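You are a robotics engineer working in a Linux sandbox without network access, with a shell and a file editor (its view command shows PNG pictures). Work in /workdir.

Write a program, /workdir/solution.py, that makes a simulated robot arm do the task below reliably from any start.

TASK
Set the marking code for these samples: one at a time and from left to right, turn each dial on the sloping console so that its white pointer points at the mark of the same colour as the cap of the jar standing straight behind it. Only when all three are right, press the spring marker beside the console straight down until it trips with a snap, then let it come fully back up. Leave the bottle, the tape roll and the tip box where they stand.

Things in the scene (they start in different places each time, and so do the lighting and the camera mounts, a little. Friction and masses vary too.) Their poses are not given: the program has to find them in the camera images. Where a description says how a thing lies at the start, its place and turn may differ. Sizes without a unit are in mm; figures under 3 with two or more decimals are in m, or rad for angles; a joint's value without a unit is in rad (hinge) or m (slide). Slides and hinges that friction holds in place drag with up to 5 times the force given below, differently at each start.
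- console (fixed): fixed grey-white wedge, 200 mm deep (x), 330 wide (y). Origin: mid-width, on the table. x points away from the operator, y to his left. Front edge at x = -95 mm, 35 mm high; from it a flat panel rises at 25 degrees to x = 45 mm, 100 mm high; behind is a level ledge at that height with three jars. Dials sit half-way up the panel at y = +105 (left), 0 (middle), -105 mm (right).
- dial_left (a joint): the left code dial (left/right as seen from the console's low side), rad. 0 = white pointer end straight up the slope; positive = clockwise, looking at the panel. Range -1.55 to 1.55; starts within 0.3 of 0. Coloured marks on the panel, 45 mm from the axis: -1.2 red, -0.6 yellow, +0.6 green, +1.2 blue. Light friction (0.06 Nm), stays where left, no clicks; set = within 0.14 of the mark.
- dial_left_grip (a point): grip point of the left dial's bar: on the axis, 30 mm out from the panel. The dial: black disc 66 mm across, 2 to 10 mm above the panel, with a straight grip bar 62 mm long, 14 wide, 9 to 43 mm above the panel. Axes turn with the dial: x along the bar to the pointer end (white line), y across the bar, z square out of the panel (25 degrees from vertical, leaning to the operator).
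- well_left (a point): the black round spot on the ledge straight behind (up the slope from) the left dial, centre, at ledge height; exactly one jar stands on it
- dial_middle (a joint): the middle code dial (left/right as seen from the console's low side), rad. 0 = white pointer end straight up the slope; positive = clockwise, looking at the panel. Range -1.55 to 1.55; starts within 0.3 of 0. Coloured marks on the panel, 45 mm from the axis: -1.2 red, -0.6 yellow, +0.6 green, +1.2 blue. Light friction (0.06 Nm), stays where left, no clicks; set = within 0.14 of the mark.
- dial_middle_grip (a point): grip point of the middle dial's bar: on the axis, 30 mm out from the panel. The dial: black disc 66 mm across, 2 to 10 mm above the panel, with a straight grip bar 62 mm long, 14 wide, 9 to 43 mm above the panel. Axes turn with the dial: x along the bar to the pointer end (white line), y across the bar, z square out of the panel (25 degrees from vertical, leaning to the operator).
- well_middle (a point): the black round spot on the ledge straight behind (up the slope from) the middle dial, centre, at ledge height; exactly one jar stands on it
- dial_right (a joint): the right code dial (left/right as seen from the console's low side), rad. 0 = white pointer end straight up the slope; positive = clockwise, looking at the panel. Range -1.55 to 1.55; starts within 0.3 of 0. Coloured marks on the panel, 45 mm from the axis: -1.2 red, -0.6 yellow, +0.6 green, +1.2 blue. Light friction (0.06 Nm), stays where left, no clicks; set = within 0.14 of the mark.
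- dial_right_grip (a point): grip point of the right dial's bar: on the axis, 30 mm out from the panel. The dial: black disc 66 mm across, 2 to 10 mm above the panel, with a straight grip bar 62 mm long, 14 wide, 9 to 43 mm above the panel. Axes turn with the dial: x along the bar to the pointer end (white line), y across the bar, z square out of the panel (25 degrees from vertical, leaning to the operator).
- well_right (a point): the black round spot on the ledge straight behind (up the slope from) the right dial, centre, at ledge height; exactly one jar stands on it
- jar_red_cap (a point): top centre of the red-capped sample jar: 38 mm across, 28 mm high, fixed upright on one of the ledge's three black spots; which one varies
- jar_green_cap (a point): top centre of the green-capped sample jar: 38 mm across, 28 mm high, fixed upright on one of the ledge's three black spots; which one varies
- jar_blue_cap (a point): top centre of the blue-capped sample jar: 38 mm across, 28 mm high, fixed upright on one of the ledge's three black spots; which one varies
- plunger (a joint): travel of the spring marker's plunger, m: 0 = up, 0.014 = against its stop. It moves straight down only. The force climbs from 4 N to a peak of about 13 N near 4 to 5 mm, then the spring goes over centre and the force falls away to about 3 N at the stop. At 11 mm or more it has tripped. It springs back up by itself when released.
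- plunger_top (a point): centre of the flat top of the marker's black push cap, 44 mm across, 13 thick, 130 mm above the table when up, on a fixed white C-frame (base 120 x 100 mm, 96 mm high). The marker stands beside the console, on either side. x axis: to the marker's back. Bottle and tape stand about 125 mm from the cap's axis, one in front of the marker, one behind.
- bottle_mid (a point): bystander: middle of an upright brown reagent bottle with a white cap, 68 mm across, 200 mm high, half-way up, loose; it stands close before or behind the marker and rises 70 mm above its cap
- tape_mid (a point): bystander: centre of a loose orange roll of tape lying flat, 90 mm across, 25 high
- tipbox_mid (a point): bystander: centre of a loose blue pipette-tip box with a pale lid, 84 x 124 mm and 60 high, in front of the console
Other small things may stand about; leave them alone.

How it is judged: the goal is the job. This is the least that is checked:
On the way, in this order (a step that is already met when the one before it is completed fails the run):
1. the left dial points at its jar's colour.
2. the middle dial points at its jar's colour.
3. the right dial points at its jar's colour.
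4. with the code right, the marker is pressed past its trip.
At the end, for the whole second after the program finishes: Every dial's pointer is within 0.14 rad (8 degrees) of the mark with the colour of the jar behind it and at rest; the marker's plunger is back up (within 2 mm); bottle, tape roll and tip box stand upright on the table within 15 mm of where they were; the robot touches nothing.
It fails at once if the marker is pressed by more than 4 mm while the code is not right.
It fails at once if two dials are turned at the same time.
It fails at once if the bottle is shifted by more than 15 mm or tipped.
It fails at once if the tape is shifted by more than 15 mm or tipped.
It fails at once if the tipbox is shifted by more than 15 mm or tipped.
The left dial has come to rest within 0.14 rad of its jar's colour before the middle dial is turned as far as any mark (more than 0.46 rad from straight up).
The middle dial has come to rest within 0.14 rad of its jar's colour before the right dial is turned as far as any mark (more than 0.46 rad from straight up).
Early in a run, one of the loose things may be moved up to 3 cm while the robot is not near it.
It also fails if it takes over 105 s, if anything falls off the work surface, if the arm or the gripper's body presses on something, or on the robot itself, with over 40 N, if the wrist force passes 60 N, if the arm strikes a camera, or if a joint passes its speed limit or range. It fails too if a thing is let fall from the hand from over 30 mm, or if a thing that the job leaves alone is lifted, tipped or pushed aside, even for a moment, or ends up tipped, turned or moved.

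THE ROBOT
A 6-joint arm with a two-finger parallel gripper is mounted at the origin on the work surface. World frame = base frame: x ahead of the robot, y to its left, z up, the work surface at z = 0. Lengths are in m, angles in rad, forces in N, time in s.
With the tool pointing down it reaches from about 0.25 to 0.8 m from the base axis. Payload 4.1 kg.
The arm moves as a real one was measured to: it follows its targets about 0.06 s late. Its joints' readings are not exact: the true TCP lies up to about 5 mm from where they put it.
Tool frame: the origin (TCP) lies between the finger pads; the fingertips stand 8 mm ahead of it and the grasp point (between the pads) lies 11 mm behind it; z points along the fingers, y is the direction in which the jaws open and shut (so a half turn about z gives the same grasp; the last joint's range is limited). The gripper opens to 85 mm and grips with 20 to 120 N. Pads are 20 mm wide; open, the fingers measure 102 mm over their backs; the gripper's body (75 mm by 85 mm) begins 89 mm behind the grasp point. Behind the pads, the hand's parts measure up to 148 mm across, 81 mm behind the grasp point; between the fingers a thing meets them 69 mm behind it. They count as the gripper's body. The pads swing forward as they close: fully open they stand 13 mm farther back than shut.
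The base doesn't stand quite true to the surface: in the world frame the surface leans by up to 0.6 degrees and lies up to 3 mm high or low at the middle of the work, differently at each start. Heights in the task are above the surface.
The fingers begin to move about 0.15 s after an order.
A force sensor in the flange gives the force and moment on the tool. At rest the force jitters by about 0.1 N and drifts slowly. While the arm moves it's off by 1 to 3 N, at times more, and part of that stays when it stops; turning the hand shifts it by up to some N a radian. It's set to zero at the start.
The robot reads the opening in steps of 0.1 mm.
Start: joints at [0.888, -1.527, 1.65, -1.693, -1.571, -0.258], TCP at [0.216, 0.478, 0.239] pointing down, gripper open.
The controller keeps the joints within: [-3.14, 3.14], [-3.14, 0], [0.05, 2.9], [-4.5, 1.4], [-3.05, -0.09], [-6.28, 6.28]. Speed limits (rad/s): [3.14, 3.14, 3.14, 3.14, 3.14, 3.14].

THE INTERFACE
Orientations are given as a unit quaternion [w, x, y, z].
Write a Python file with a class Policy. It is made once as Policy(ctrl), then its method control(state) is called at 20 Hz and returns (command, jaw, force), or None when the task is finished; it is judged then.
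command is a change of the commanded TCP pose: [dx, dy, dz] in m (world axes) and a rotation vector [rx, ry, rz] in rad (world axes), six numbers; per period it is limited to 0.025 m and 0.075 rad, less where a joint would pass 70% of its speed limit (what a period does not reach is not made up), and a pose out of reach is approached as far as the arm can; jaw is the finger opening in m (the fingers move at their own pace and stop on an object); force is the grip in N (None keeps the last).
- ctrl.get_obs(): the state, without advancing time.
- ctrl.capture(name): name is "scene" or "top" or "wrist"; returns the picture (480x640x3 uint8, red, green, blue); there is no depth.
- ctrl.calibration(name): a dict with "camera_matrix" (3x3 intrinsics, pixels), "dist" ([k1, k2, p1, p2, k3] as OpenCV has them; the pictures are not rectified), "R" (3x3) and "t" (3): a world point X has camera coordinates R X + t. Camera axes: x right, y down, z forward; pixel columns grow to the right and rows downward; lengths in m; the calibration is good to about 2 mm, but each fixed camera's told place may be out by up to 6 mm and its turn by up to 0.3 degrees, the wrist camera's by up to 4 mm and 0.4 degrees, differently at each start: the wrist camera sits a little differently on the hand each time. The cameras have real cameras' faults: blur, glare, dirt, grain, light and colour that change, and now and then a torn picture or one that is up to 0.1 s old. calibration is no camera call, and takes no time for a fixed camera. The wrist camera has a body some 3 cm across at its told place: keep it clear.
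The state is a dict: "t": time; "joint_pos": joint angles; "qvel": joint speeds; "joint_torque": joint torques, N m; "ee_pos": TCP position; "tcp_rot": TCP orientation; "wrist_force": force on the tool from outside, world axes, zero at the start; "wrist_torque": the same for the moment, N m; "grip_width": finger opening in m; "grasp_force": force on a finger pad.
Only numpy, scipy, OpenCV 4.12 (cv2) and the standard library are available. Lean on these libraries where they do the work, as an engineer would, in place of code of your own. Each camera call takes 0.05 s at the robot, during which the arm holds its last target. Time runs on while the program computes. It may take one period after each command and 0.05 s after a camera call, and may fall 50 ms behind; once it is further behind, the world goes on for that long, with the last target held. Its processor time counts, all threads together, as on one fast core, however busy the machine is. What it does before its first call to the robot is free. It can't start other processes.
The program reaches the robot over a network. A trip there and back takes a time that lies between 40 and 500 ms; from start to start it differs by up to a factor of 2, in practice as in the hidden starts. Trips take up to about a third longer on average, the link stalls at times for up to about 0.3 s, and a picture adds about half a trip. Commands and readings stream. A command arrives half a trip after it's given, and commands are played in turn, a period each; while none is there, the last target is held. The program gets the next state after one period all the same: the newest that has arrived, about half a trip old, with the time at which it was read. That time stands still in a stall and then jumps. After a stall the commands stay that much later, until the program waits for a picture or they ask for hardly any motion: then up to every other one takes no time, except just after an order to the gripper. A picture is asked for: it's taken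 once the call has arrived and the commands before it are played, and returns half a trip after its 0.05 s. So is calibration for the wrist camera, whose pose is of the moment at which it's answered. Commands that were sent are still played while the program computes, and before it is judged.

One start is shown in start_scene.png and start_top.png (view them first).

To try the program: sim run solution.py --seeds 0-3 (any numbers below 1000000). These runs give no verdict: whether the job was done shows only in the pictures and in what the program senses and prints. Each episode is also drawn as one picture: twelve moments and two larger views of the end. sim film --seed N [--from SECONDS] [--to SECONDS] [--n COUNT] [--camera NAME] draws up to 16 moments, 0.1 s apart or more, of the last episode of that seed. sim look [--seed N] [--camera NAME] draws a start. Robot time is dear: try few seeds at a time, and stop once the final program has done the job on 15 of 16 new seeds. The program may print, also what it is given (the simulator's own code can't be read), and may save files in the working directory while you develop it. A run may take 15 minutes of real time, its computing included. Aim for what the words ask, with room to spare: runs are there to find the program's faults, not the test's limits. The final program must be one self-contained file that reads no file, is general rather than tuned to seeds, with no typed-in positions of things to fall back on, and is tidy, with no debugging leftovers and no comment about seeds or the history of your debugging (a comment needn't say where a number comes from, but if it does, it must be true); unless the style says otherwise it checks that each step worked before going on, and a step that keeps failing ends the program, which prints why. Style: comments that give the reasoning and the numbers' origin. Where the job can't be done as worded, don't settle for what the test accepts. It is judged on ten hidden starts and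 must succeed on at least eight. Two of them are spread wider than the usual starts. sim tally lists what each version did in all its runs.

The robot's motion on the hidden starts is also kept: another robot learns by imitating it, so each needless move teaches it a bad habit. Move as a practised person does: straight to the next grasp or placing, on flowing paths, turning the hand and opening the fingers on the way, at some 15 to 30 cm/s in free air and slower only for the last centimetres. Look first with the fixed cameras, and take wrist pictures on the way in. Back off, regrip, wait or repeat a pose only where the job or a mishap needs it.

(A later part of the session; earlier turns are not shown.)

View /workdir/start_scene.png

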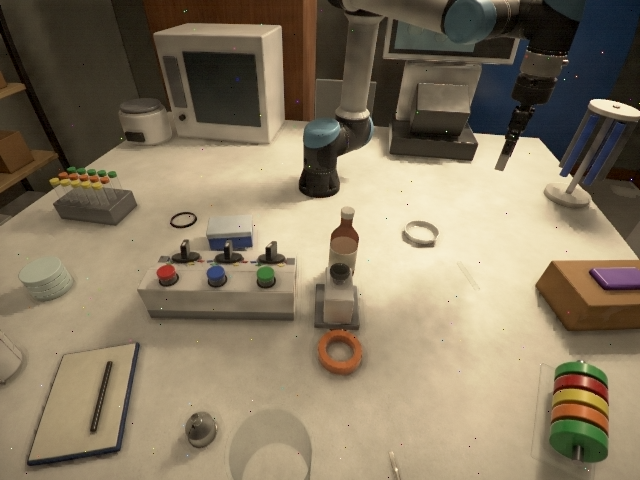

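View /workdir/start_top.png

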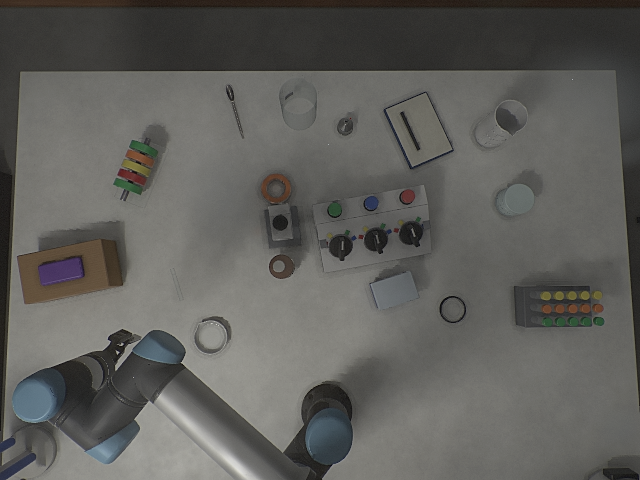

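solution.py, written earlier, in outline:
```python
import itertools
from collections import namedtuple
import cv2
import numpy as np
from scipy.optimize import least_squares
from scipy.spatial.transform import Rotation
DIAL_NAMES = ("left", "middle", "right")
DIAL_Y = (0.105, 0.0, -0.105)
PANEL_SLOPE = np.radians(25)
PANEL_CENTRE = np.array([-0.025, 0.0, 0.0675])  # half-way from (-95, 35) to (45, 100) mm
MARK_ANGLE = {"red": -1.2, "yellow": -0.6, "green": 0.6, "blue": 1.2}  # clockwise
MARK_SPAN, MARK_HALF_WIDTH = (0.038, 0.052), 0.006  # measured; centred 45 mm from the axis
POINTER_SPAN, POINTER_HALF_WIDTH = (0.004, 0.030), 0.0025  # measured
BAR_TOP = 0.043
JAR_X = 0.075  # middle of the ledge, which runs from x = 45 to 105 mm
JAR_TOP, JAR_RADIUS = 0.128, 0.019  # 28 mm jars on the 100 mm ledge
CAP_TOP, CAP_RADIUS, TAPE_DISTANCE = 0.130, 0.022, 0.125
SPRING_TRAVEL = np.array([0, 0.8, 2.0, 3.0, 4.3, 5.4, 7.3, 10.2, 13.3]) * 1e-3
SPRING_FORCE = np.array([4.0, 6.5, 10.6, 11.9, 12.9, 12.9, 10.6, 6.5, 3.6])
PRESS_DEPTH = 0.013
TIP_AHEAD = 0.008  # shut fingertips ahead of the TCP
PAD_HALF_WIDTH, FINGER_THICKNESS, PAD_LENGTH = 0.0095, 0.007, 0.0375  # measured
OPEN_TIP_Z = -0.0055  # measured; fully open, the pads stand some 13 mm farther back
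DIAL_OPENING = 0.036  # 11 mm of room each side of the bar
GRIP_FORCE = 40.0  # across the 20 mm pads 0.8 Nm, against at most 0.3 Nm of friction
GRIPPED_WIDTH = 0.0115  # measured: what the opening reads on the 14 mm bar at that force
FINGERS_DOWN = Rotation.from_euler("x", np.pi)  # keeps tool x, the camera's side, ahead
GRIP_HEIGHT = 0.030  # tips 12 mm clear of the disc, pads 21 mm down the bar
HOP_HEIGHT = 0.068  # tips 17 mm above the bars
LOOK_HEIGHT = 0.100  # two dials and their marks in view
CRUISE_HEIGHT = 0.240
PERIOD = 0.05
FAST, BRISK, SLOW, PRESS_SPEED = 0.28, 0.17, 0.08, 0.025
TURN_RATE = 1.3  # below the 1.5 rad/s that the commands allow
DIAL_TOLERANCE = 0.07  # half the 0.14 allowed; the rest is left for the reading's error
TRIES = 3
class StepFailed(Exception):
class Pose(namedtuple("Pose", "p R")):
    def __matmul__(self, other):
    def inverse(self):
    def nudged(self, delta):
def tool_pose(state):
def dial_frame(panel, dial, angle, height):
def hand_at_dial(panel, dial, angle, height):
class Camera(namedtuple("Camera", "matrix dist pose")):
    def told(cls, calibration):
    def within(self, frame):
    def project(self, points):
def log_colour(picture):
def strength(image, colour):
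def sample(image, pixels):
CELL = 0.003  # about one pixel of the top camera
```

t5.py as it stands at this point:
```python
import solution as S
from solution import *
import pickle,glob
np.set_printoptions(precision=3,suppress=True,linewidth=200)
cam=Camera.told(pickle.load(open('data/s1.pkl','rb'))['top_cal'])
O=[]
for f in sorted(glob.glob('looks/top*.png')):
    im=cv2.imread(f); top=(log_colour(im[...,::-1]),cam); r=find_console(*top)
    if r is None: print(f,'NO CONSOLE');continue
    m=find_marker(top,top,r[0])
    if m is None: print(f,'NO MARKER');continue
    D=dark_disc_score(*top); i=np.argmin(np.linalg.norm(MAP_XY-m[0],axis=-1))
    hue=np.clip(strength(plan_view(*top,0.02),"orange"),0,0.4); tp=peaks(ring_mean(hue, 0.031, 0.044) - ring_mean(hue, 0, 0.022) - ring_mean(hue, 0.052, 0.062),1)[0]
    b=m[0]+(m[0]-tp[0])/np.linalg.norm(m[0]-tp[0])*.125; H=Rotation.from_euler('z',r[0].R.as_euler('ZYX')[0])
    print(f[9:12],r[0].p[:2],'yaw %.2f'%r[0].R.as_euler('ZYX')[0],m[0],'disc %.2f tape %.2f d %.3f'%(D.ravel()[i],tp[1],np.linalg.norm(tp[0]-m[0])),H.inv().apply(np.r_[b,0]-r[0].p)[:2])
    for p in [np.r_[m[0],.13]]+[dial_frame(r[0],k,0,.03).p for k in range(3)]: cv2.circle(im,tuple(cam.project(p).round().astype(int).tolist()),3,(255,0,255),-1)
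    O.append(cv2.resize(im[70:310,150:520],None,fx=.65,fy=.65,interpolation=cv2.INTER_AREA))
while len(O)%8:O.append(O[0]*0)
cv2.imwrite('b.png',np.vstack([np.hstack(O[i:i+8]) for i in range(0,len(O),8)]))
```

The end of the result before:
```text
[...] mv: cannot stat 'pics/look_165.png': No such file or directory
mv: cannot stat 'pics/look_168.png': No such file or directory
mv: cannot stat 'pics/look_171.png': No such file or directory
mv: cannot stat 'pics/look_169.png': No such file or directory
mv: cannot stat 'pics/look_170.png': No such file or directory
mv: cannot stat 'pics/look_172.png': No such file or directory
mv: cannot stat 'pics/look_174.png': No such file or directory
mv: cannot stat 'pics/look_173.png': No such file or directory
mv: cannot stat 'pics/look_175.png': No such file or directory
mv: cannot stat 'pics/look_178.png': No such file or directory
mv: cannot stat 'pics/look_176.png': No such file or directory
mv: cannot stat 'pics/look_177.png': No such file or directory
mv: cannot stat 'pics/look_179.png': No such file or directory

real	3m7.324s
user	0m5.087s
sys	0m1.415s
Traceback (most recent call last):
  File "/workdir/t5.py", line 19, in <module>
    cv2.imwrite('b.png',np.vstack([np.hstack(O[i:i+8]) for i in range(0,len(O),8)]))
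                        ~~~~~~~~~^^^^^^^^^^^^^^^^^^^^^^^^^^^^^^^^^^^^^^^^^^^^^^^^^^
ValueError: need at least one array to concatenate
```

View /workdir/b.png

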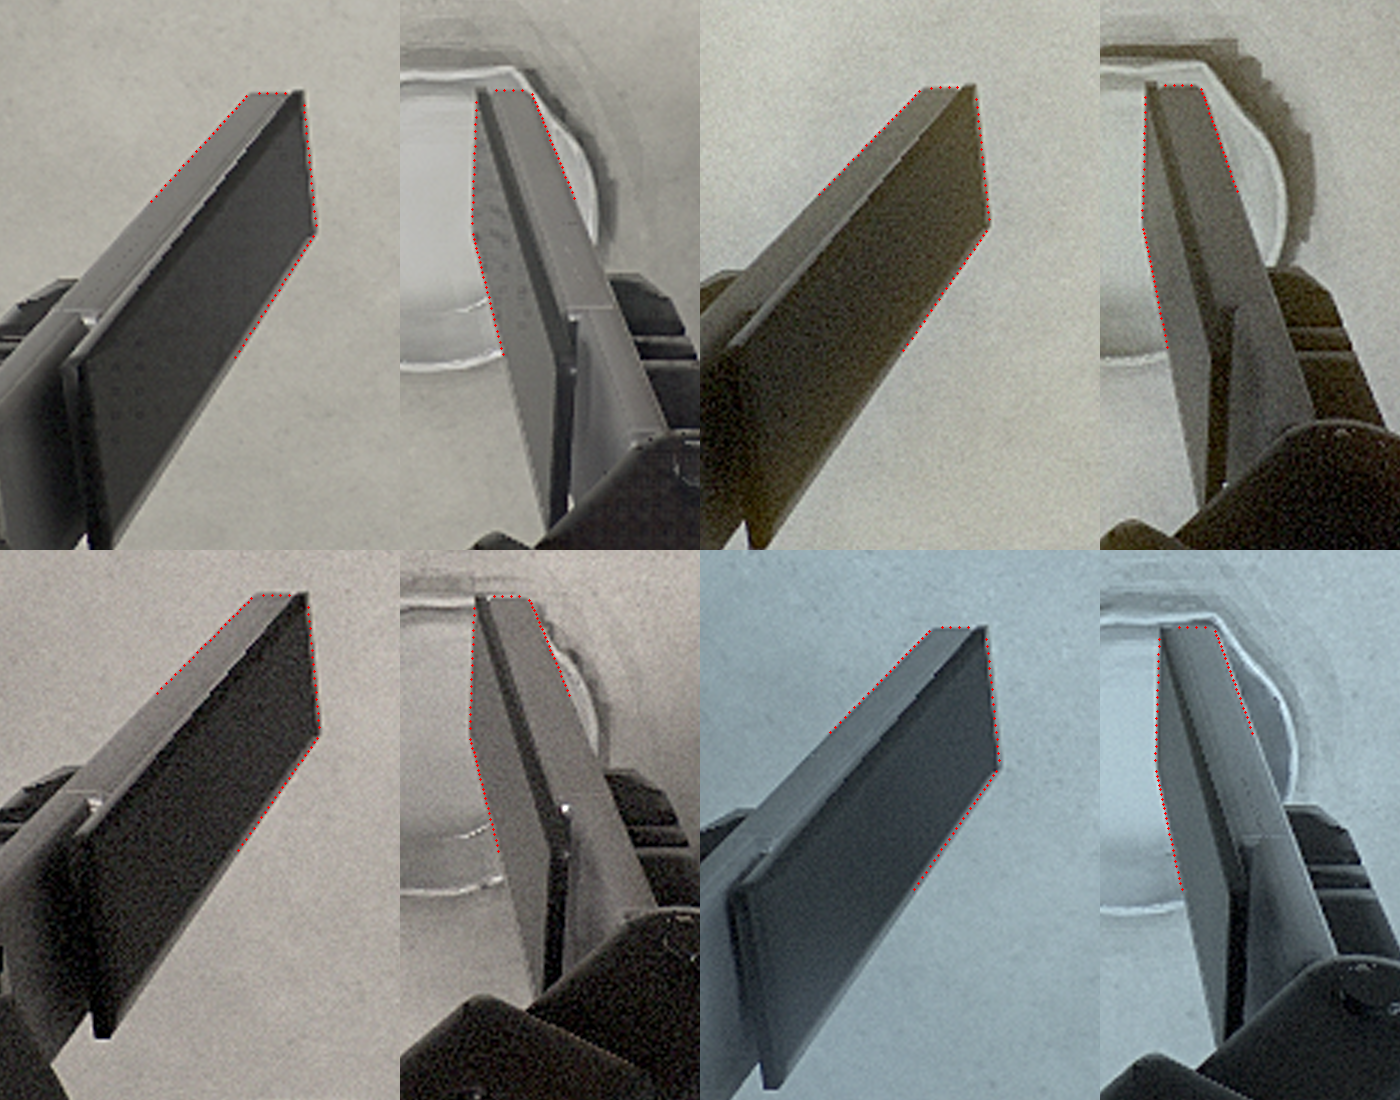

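```bash
cd /workdir; ls pics | grep -c look; sed -i "s#looks/top\*.png#pics/look_*.png#; s#f\[9:12\]#f[10:-4]#" t5.py; python3 t5.py
```

View /workdir/b.png

```text
92
1 [ 0.53  -0.227] yaw -0.22 [0.569 0.1  ] disc 0.93 tape 0.33 d 0.123 [0.09  0.346]
10 [0.611 0.201] yaw -0.51 [ 0.59  -0.185] disc 0.96 tape 0.36 d 0.120 [ 0.262 -0.263]
11 [0.517 0.208] yaw -0.57 [ 0.5 -0.2] disc 0.80 tape 0.32 d 0.125 [ 0.083 -0.328]
12 [ 0.467 -0.269] yaw -0.12 [0.524 0.121] disc 0.95 tape 0.36 d 0.133 [-0.114  0.394]
13 [0.502 0.287] yaw -0.39 [ 0.542 -0.032] disc 0.93 tape 0.37 d 0.126 [ 0.221 -0.17 ]
14 [ 0.455 -0.287] yaw -0.46 [0.563 0.151] disc 0.87 tape 0.37 d 0.125 [-0.221  0.429]
15 [0.465 0.164] yaw -0.10 [ 0.53  -0.251] disc 0.76 tape 0.17 d 0.129 [-0.006 -0.354]
16 [ 0.546 -0.058] yaw 0.53 [0.479 0.247] disc 0.82 tape 0.21 d 0.125 [0.222 0.282]
17 [0.603 0.16 ] yaw -0.40 [ 0.551 -0.197] disc 0.91 tape 0.37 d 0.135 [-0.022 -0.4  ]
18 [0.511 0.221] yaw 0.34 [ 0.497 -0.092] disc 0.91 tape 0.36 d 0.124 [-0.008 -0.349]
19 [ 0.615 -0.181] yaw -0.01 [0.644 0.193] disc 0.88 tape 0.36 d 0.123 [-0.101  0.381]
2 [0.55  0.201] yaw -0.26 [ 0.623 -0.071] disc 0.95 tape 0.35 d 0.128 [ 0.015 -0.253]
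20 [0.534 0.239] yaw 0.07 [ 0.527 -0.215] disc 0.95 tape 0.35 d 0.117 [ 0.081 -0.422]
21 [0.546 0.119] yaw -0.31 [ 0.524 -0.176] disc 0.81 tape 0.28 d 0.121 [-0.045 -0.337]
22 [ 0.508 -0.143] yaw -0.26 [0.536 0.247] disc 0.92 tape 0.35 d 0.136 [-0.155  0.288]
23 [ 0.524 -0.291] yaw -0.49 [0.635 0.262] disc 0.80 tape 0.34 d 0.123 [-0.081  0.636]
24 [0.428 0.138] yaw 0.07 [ 0.512 -0.158] disc 0.88 tape 0.34 d 0.125 [ 0.177 -0.252]
25 [0.558 0.209] yaw -0.48 [ 0.527 -0.116] disc 0.82 tape 0.35 d 0.123 [ 0.015 -0.368]
26 [0.448 0.094] yaw -0.03 [ 0.533 -0.248] disc 0.93 tape 0.36 d 0.122 [ 0.204 -0.401]
27 [ 0.57  -0.202] yaw 0.20 [0.626 0.112] disc 0.85 tape 0.34 d 0.129 [0.007 0.357]
pics/look_28.png NO MARKER
29 [0.552 0.114] yaw 0.10 [ 0.59  -0.209] disc 0.56 tape 0.17 d 0.130 [ 0.13  -0.308]
3 [ 0.546 -0.213] yaw 0.07 [0.608 0.181] disc 0.79 tape 0.25 d 0.126 [-0.034  0.404]
30 [0.555 0.187] yaw -0.20 [ 0.563 -0.179] disc 0.91 tape 0.36 d 0.129 [ 0.195 -0.307]
31 [ 0.485 -0.102] yaw 0.01 [0.533 0.283] disc 0.83 tape 0.34 d 0.127 [-0.054  0.321]
32 [0.613 0.117] yaw -0.45 [ 0.62  -0.206] disc 0.89 tape 0.38 d 0.120 [ 0.272 -0.279]
33 [0.526 0.204] yaw 0.26 [ 0.497 -0.062] disc 0.93 tape 0.35 d 0.123 [-0.22  -0.226]
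34 [0.523 0.199] yaw 0.06 [ 0.581 -0.068] disc 0.84 tape 0.35 d 0.124 [ 0.16  -0.228]
35 [0.596 0.08 ] yaw -0.06 [ 0.623 -0.176] disc 0.88 tape 0.37 d 0.124 [ 0.166 -0.259]
36 [ 0.458 -0.187] yaw -0.73 [0.548 0.13 ] disc 0.84 tape 0.36 d 0.122 [-0.026  0.333]
37 [ 0.584 -0.17 ] yaw 0.14 [0.644 0.259] disc 0.90 tape 0.37 d 0.129 [0.235 0.465]
38 [0.576 0.076] yaw -0.20 [ 0.506 -0.281] disc 0.73 tape 0.32 d 0.119 [ 0.108 -0.297]
39 [0.485 0.273] yaw 0.60 [ 0.53  -0.257] disc 0.92 tape 0.37 d 0.121 [-0.153 -0.522]
4 [0.569 0.136] yaw 0.04 [ 0.551 -0.257] disc 0.85 tape 0.35 d 0.125 [-0.121 -0.301]
40 [0.548 0.171] yaw -0.14 [ 0.566 -0.134] disc 0.75 tape 0.30 d 0.118 [ 0.182 -0.269]
41 [ 0.452 -0.046] yaw -0.29 [0.515 0.265] disc 0.90 tape 0.34 d 0.131 [-0.104  0.216]
42 [ 0.545 -0.198] yaw 0.07 [0.506 0.145] disc 0.87 tape 0.34 d 0.130 [0.084 0.268]
43 [ 0.532 -0.141] yaw -0.38 [0.575 0.256] disc 0.91 tape 0.35 d 0.122 [-0.23   0.363]
44 [0.523 0.211] yaw -0.23 [ 0.461 -0.122] disc 0.93 tape 0.34 d 0.122 [ 0.126 -0.278]
45 [ 0.482 -0.15 ] yaw 0.17 [0.458 0.145] disc 0.92 tape 0.37 d 0.126 [0.141 0.345]
46 [0.547 0.203] yaw 0.38 [ 0.551 -0.074] disc 0.88 tape 0.35 d 0.118 [-0.22  -0.228]
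47 [ 0.47  -0.262] yaw 0.07 [0.53  0.097] disc 0.95 tape 0.35 d 0.127 [-0.039  0.348]
48 [0.456 0.206] yaw 0.36 [ 0.437 -0.254] disc 0.92 tape 0.35 d 0.117 [-0.106 -0.523]
49 [0.497 0.271] yaw -0.11 [ 0.611 -0.095] disc 0.91 tape 0.34 d 0.132 [ 0.031 -0.371]
5 [ 0.538 -0.218] yaw -0.06 [0.701 0.127] disc 0.90 tape 0.35 d 0.129 [0.238 0.272]
50 [0.592 0.2  ] yaw 0.23 [ 0.611 -0.095] disc 0.81 tape 0.30 d 0.125 [-0.172 -0.315]
51 [0.497 0.278] yaw 0.45 [ 0.575 -0.113] disc 0.95 tape 0.36 d 0.121 [-0.03  -0.489]
52 [0.496 0.129] yaw -0.59 [ 0.536 -0.2  ] disc 0.58 tape 0.20 d 0.123 [ 0.108 -0.313]
53 [0.524 0.22 ] yaw -0.24 [ 0.521 -0.257] disc 0.87 tape 0.35 d 0.129 [-0.011 -0.433]
54 [ 0.491 -0.25 ] yaw -0.29 [0.536 0.112] disc 0.85 tape 0.34 d 0.127 [0.06  0.321]
55 [ 0.532 -0.159] yaw 0.03 [0.449 0.223] disc 0.83 tape 0.34 d 0.120 [0.046 0.343]
56 [0.448 0.262] yaw 0.30 [ 0.512 -0.293] disc 0.84 tape 0.28 d 0.125 [-0.014 -0.637]
57 [ 0.481 -0.089] yaw 0.03 [0.575 0.238] disc 0.81 tape 0.26 d 0.125 [-0.006  0.264]
58 [0.503 0.188] yaw 0.11 [ 0.536 -0.089] disc 0.77 tape 0.34 d 0.123 [ 0.126 -0.293]
59 [0.476 0.152] yaw -0.10 [ 0.5   -0.206] disc 0.91 tape 0.36 d 0.120 [-0.065 -0.369]
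6 [0.505 0.25 ] yaw 0.00 [ 0.509 -0.101] disc 0.92 tape 0.35 d 0.126 [ 0.129 -0.348]
60 [ 0.582 -0.183] yaw 0.01 [0.599 0.139] disc 0.93 tape 0.36 d 0.122 [0.144 0.299]
61 [ 0.44  -0.151] yaw 0.21 [0.515 0.139] disc 0.80 tape 0.37 d 0.119 [0.245 0.208]
62 [0.546 0.143] yaw 0.36 [ 0.599 -0.137] disc 0.85 tape 0.36 d 0.121 [-0.175 -0.279]
63 [0.53  0.196] yaw -0.14 [ 0.626 -0.119] disc 0.78 tape 0.32 d 0.125 [ 0.257 -0.34 ]
64 [ 0.434 -0.246] yaw -0.27 [0.491 0.07 ] disc 0.60 tape 0.18 d 0.122 [-0.152  0.311]
65 [ 0.562 -0.181] yaw 0.03 [0.608 0.124] disc 0.86 tape 0.34 d 0.120 [-0.063  0.344]
66 [0.589 0.237] yaw 0.26 [ 0.533 -0.158] disc 0.89 tape 0.33 d 0.126 [-0.268 -0.309]
67 [0.574 0.197] yaw -0.21 [ 0.638 -0.095] disc 0.93 tape 0.36 d 0.132 [ 0.011 -0.326]
68 [0.425 0.296] yaw 0.11 [ 0.428 -0.032] disc 0.92 tape 0.36 d 0.130 [-0.151 -0.368]
69 [ 0.432 -0.2  ] yaw -0.34 [0.443 0.22 ] disc 0.75 tape 0.16 d 0.122 [-0.042  0.492]
7 [ 0.575 -0.115] yaw -0.42 [0.632 0.193] disc 0.85 tape 0.34 d 0.124 [0.025 0.382]
70 [ 0.469 -0.053] yaw 0.06 [0.506 0.319] disc 0.84 tape 0.36 d 0.123 [-0.067  0.367]
71 [ 0.581 -0.145] yaw 0.04 [0.644 0.274] disc 0.54 tape 0.16 d 0.119 [-0.041  0.387]
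72 [ 0.599 -0.18 ] yaw -0.12 [0.578 0.109] disc 0.90 tape 0.36 d 0.126 [0.071 0.297]
73 [ 0.54  -0.188] yaw 0.20 [0.527 0.157] disc 0.75 tape 0.33 d 0.126 [0.112 0.229]
74 [ 0.521 -0.184] yaw -0.52 [0.524 0.226] disc 0.88 tape 0.34 d 0.129 [-0.293  0.275]
75 [ 0.427 -0.173] yaw -0.06 [0.485 0.214] disc 0.90 tape 0.35 d 0.132 [-0.089  0.377]
76 [0.602 0.112] yaw 0.40 [ 0.575 -0.281] disc 0.95 tape 0.37 d 0.134 [-0.223 -0.235]
77 [0.491 0.226] yaw -0.44 [ 0.503 -0.065] disc 0.73 tape 0.31 d 0.126 [ 0.026 -0.316]
78 [0.546 0.129] yaw 0.01 [ 0.569 -0.122] disc 0.84 tape 0.32 d 0.127 [ 0.143 -0.235]
79 [ 0.593 -0.142] yaw -0.22 [0.626 0.145] disc 0.77 tape 0.34 d 0.121 [0.094 0.271]
8 [0.529 0.208] yaw 0.34 [ 0.605 -0.161] disc 0.86 tape 0.34 d 0.127 [-0.165 -0.318]
80 [0.504 0.239] yaw 0.20 [ 0.557 -0.116] disc 0.87 tape 0.33 d 0.120 [ 0.105 -0.345]
81 [0.459 0.223] yaw 0.13 [ 0.503 -0.233] disc 0.85 tape 0.33 d 0.131 [-0.126 -0.4  ]
82 [ 0.42  -0.204] yaw 0.10 [0.494 0.139] disc 0.80 tape 0.35 d 0.132 [-0.001  0.396]
83 [0.488 0.26 ] yaw 0.29 [ 0.44 -0.2 ] disc 0.78 tape 0.31 d 0.123 [-0.059 -0.46 ]
84 [0.574 0.166] yaw -0.27 [ 0.65  -0.131] disc 0.81 tape 0.36 d 0.122 [ 0.047 -0.33 ]
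85 [ 0.443 -0.298] yaw -0.29 [0.437 0.169] disc 0.87 tape 0.32 d 0.126 [-0.226  0.358]
86 [ 0.471 -0.088] yaw -0.16 [0.458 0.184] disc 0.95 tape 0.37 d 0.129 [0.067 0.248]
87 [ 0.541 -0.259] yaw -0.35 [0.638 0.253] disc 0.88 tape 0.19 d 0.122 [-0.183  0.439]
88 [ 0.54  -0.224] yaw -0.34 [0.593 0.061] disc 0.84 tape 0.24 d 0.129 [-0.163  0.251]
89 [0.58  0.127] yaw -0.18 [ 0.614 -0.164] disc 0.85 tape 0.36 d 0.125 [-0.036 -0.257]
9 [ 0.582 -0.145] yaw 0.17 [0.641 0.115] disc 0.95 tape 0.36 d 0.120 [0.226 0.218]
90 [ 0.583 -0.196] yaw -0.03 [0.665 0.22 ] disc 0.80 tape 0.33 d 0.124 [0.19  0.452]
91 [ 0.468 -0.198] yaw -0.03 [0.572 0.094] disc 0.81 tape 0.36 d 0.121 [0.22  0.286]
92 [0.555 0.18 ] yaw 0.01 [ 0.59  -0.197] disc 0.89 tape 0.34 d 0.119 [-0.075 -0.445]
```

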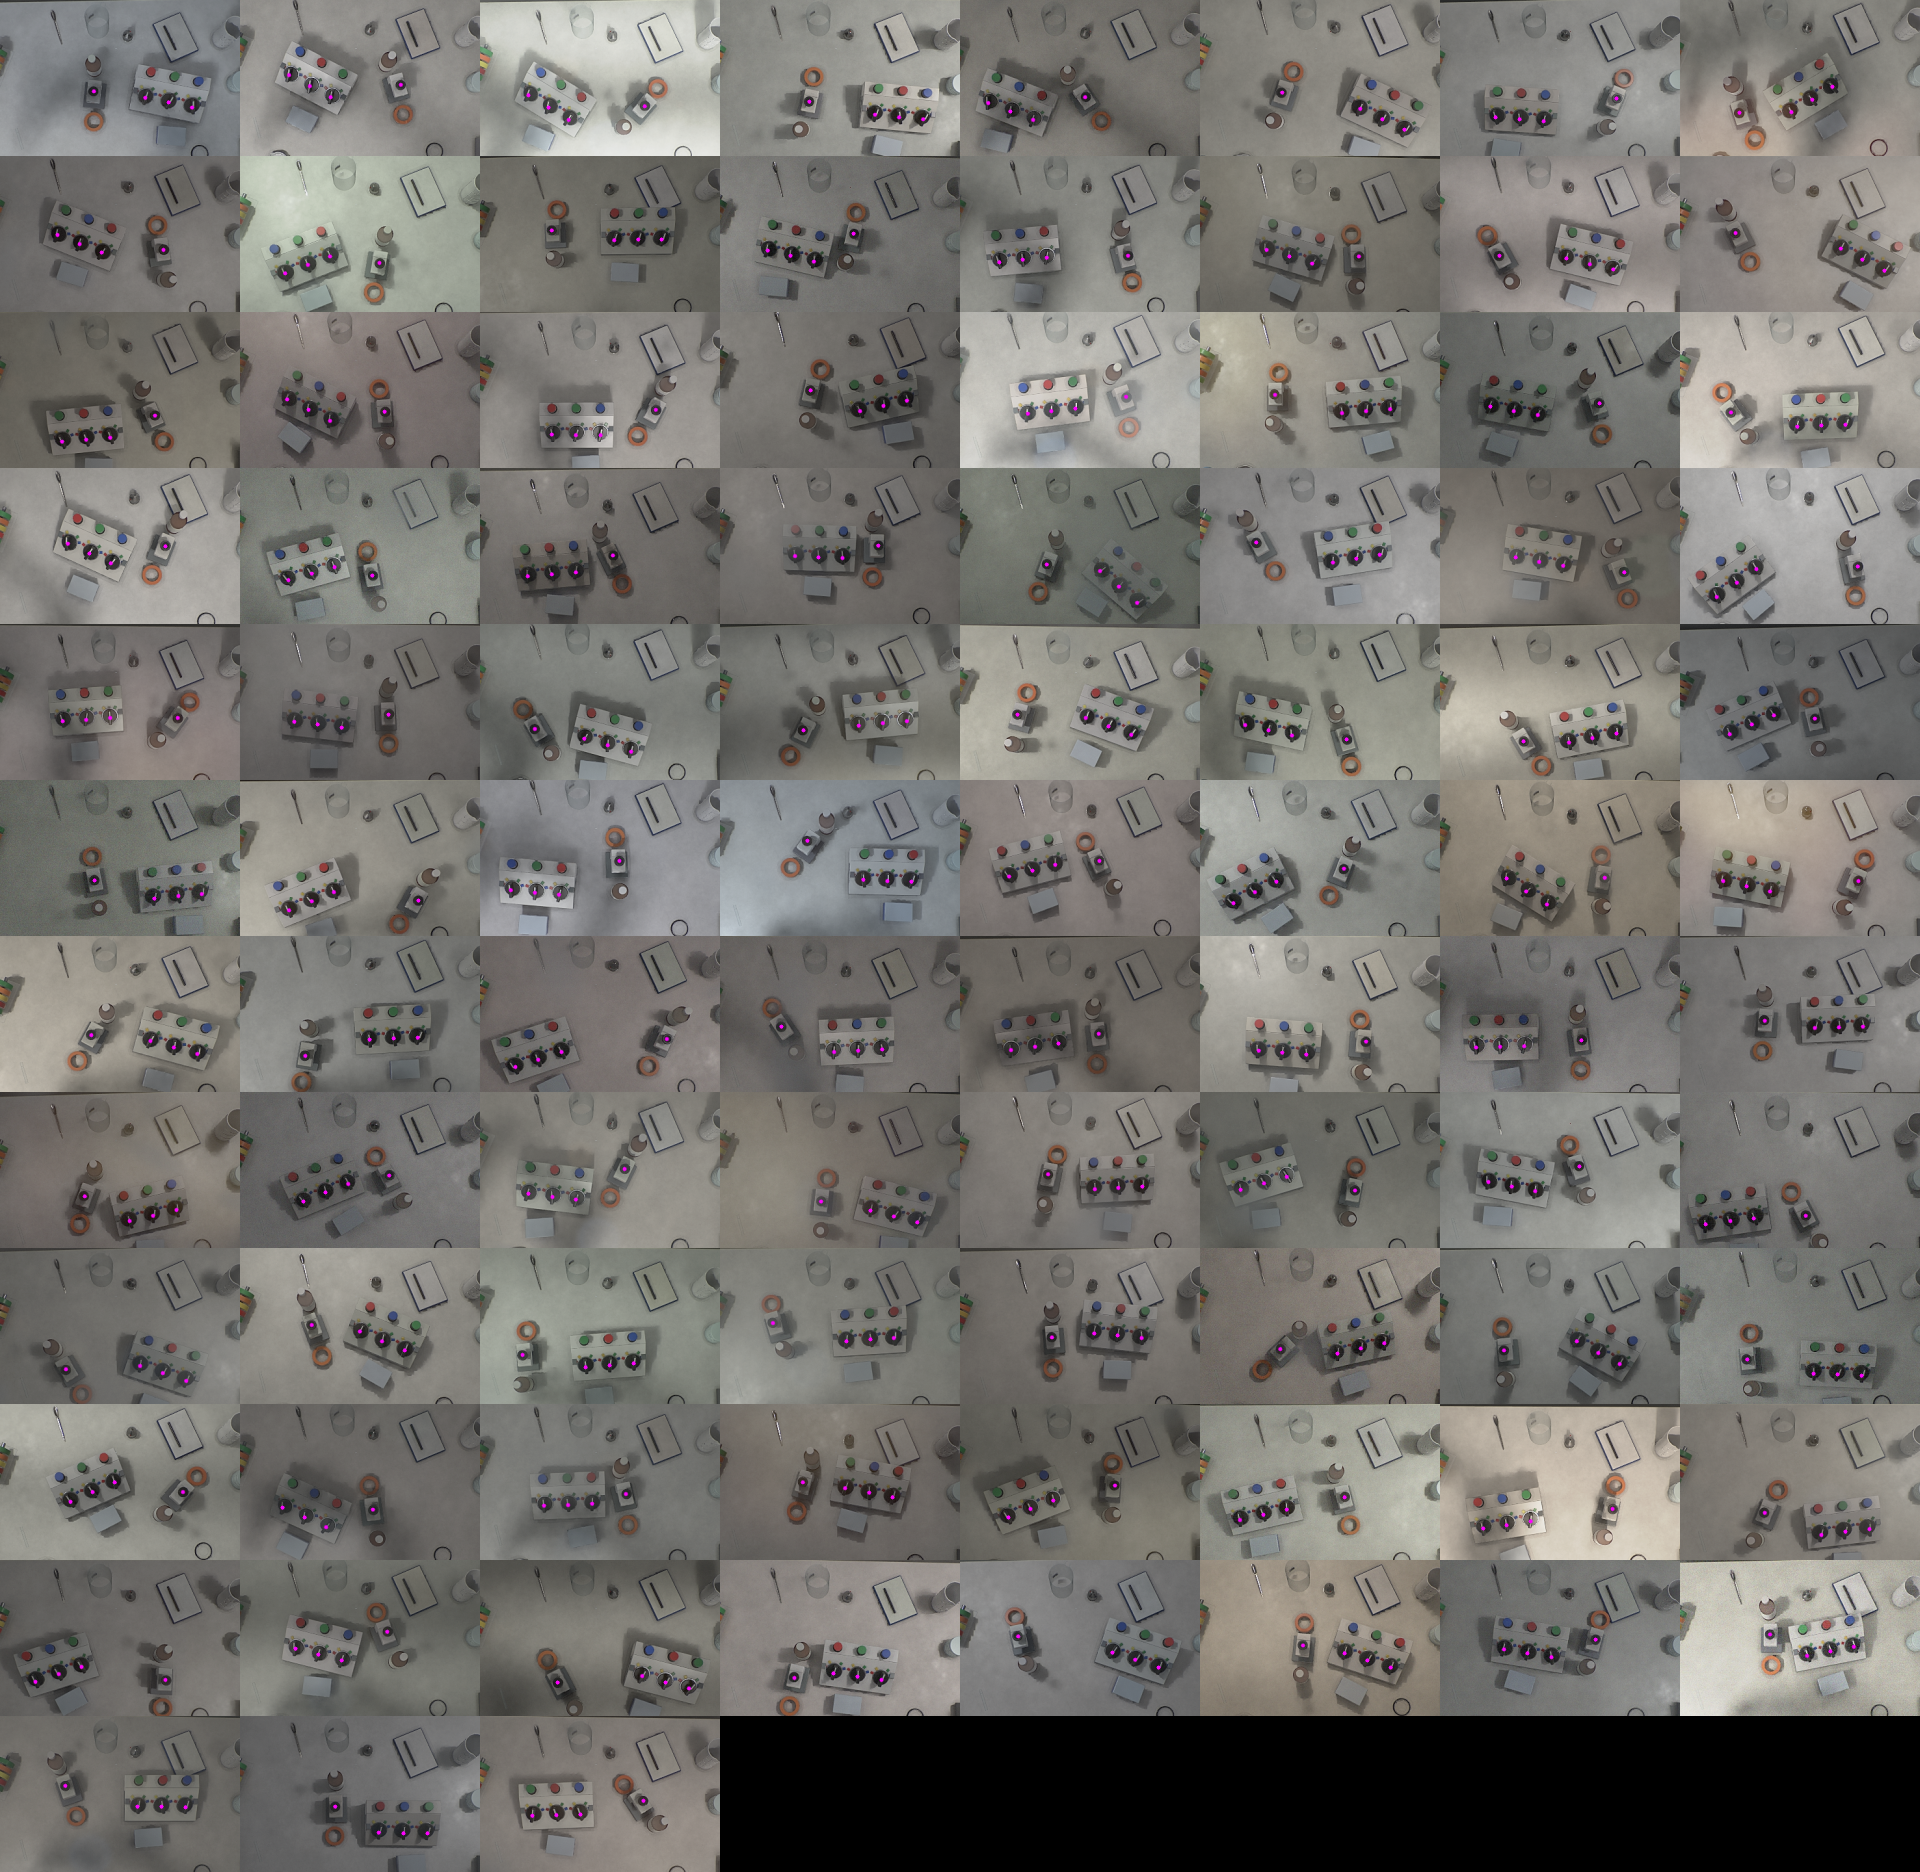

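```bash
cd /workdir; sim look --seed 113 --camera top; sim look --seed 113 --camera scene; python3 - <<'E'
from solution import *
import pickle
cam=Camera.told(pickle.load(open('data/s1.pkl','rb'))['top_cal'])
im=cv2.imread('pics/look_28.png'); top=(log_colour(im[...,::-1]),cam)
print(peaks(dark_disc_score(*top),14))
hue=np.clip(strength(plan_view(*top,0.02),"orange"),0,0.4); print(peaks(ring_mean(hue, 0.031, 0.044) - ring_mean(hue, 0, 0.022) - ring_mean(hue, 0.052, 0.062),3))
cv2.imwrite('b.png',np.hstack([im,cv2.imread('pics/look_93.png'),cv2.imread('pics/look_94.png')]))
E
```

View /workdir/b.png

```text
picture: /workdir/pics/look_93.png
picture: /workdir/pics/look_94.png
[(array([0.263, 0.562]), np.float32(0.58276993)), (array([ 0.647, -0.323]), np.float32(0.563236)), (array([ 0.518, -0.218]), np.float32(0.5607247)), (array([ 0.542, -0.32 ]), np.float32(0.5480634)), (array([ 0.623, -0.218]), np.float32(0.53952795)), (array([0.266, 0.595]), np.float32(0.5313291)), (array([ 0.494, -0.116]), np.float32(0.51645136)), (array([ 0.755, -0.329]), np.float32(0.5071398)), (array([ 0.563, -0.371]), np.float32(0.5059464)), (array([ 0.797, -0.263]), np.float32(0.50322163)), (array([ 0.848, -0.062]), np.float32(0.5013013)), (array([ 0.764, -0.356]), np.float32(0.50047827)), (array([0.647, 0.088]), np.float32(0.4997707)), (array([ 0.872, -0.233]), np.float32(0.49350908))]
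[(array([0.527, 0.139]), np.float32(0.16394357)), (array([0.833, 0.574]), np.float32(0.048187975)), (array([0.473, 0.094]), np.float32(0.029544834))]
```

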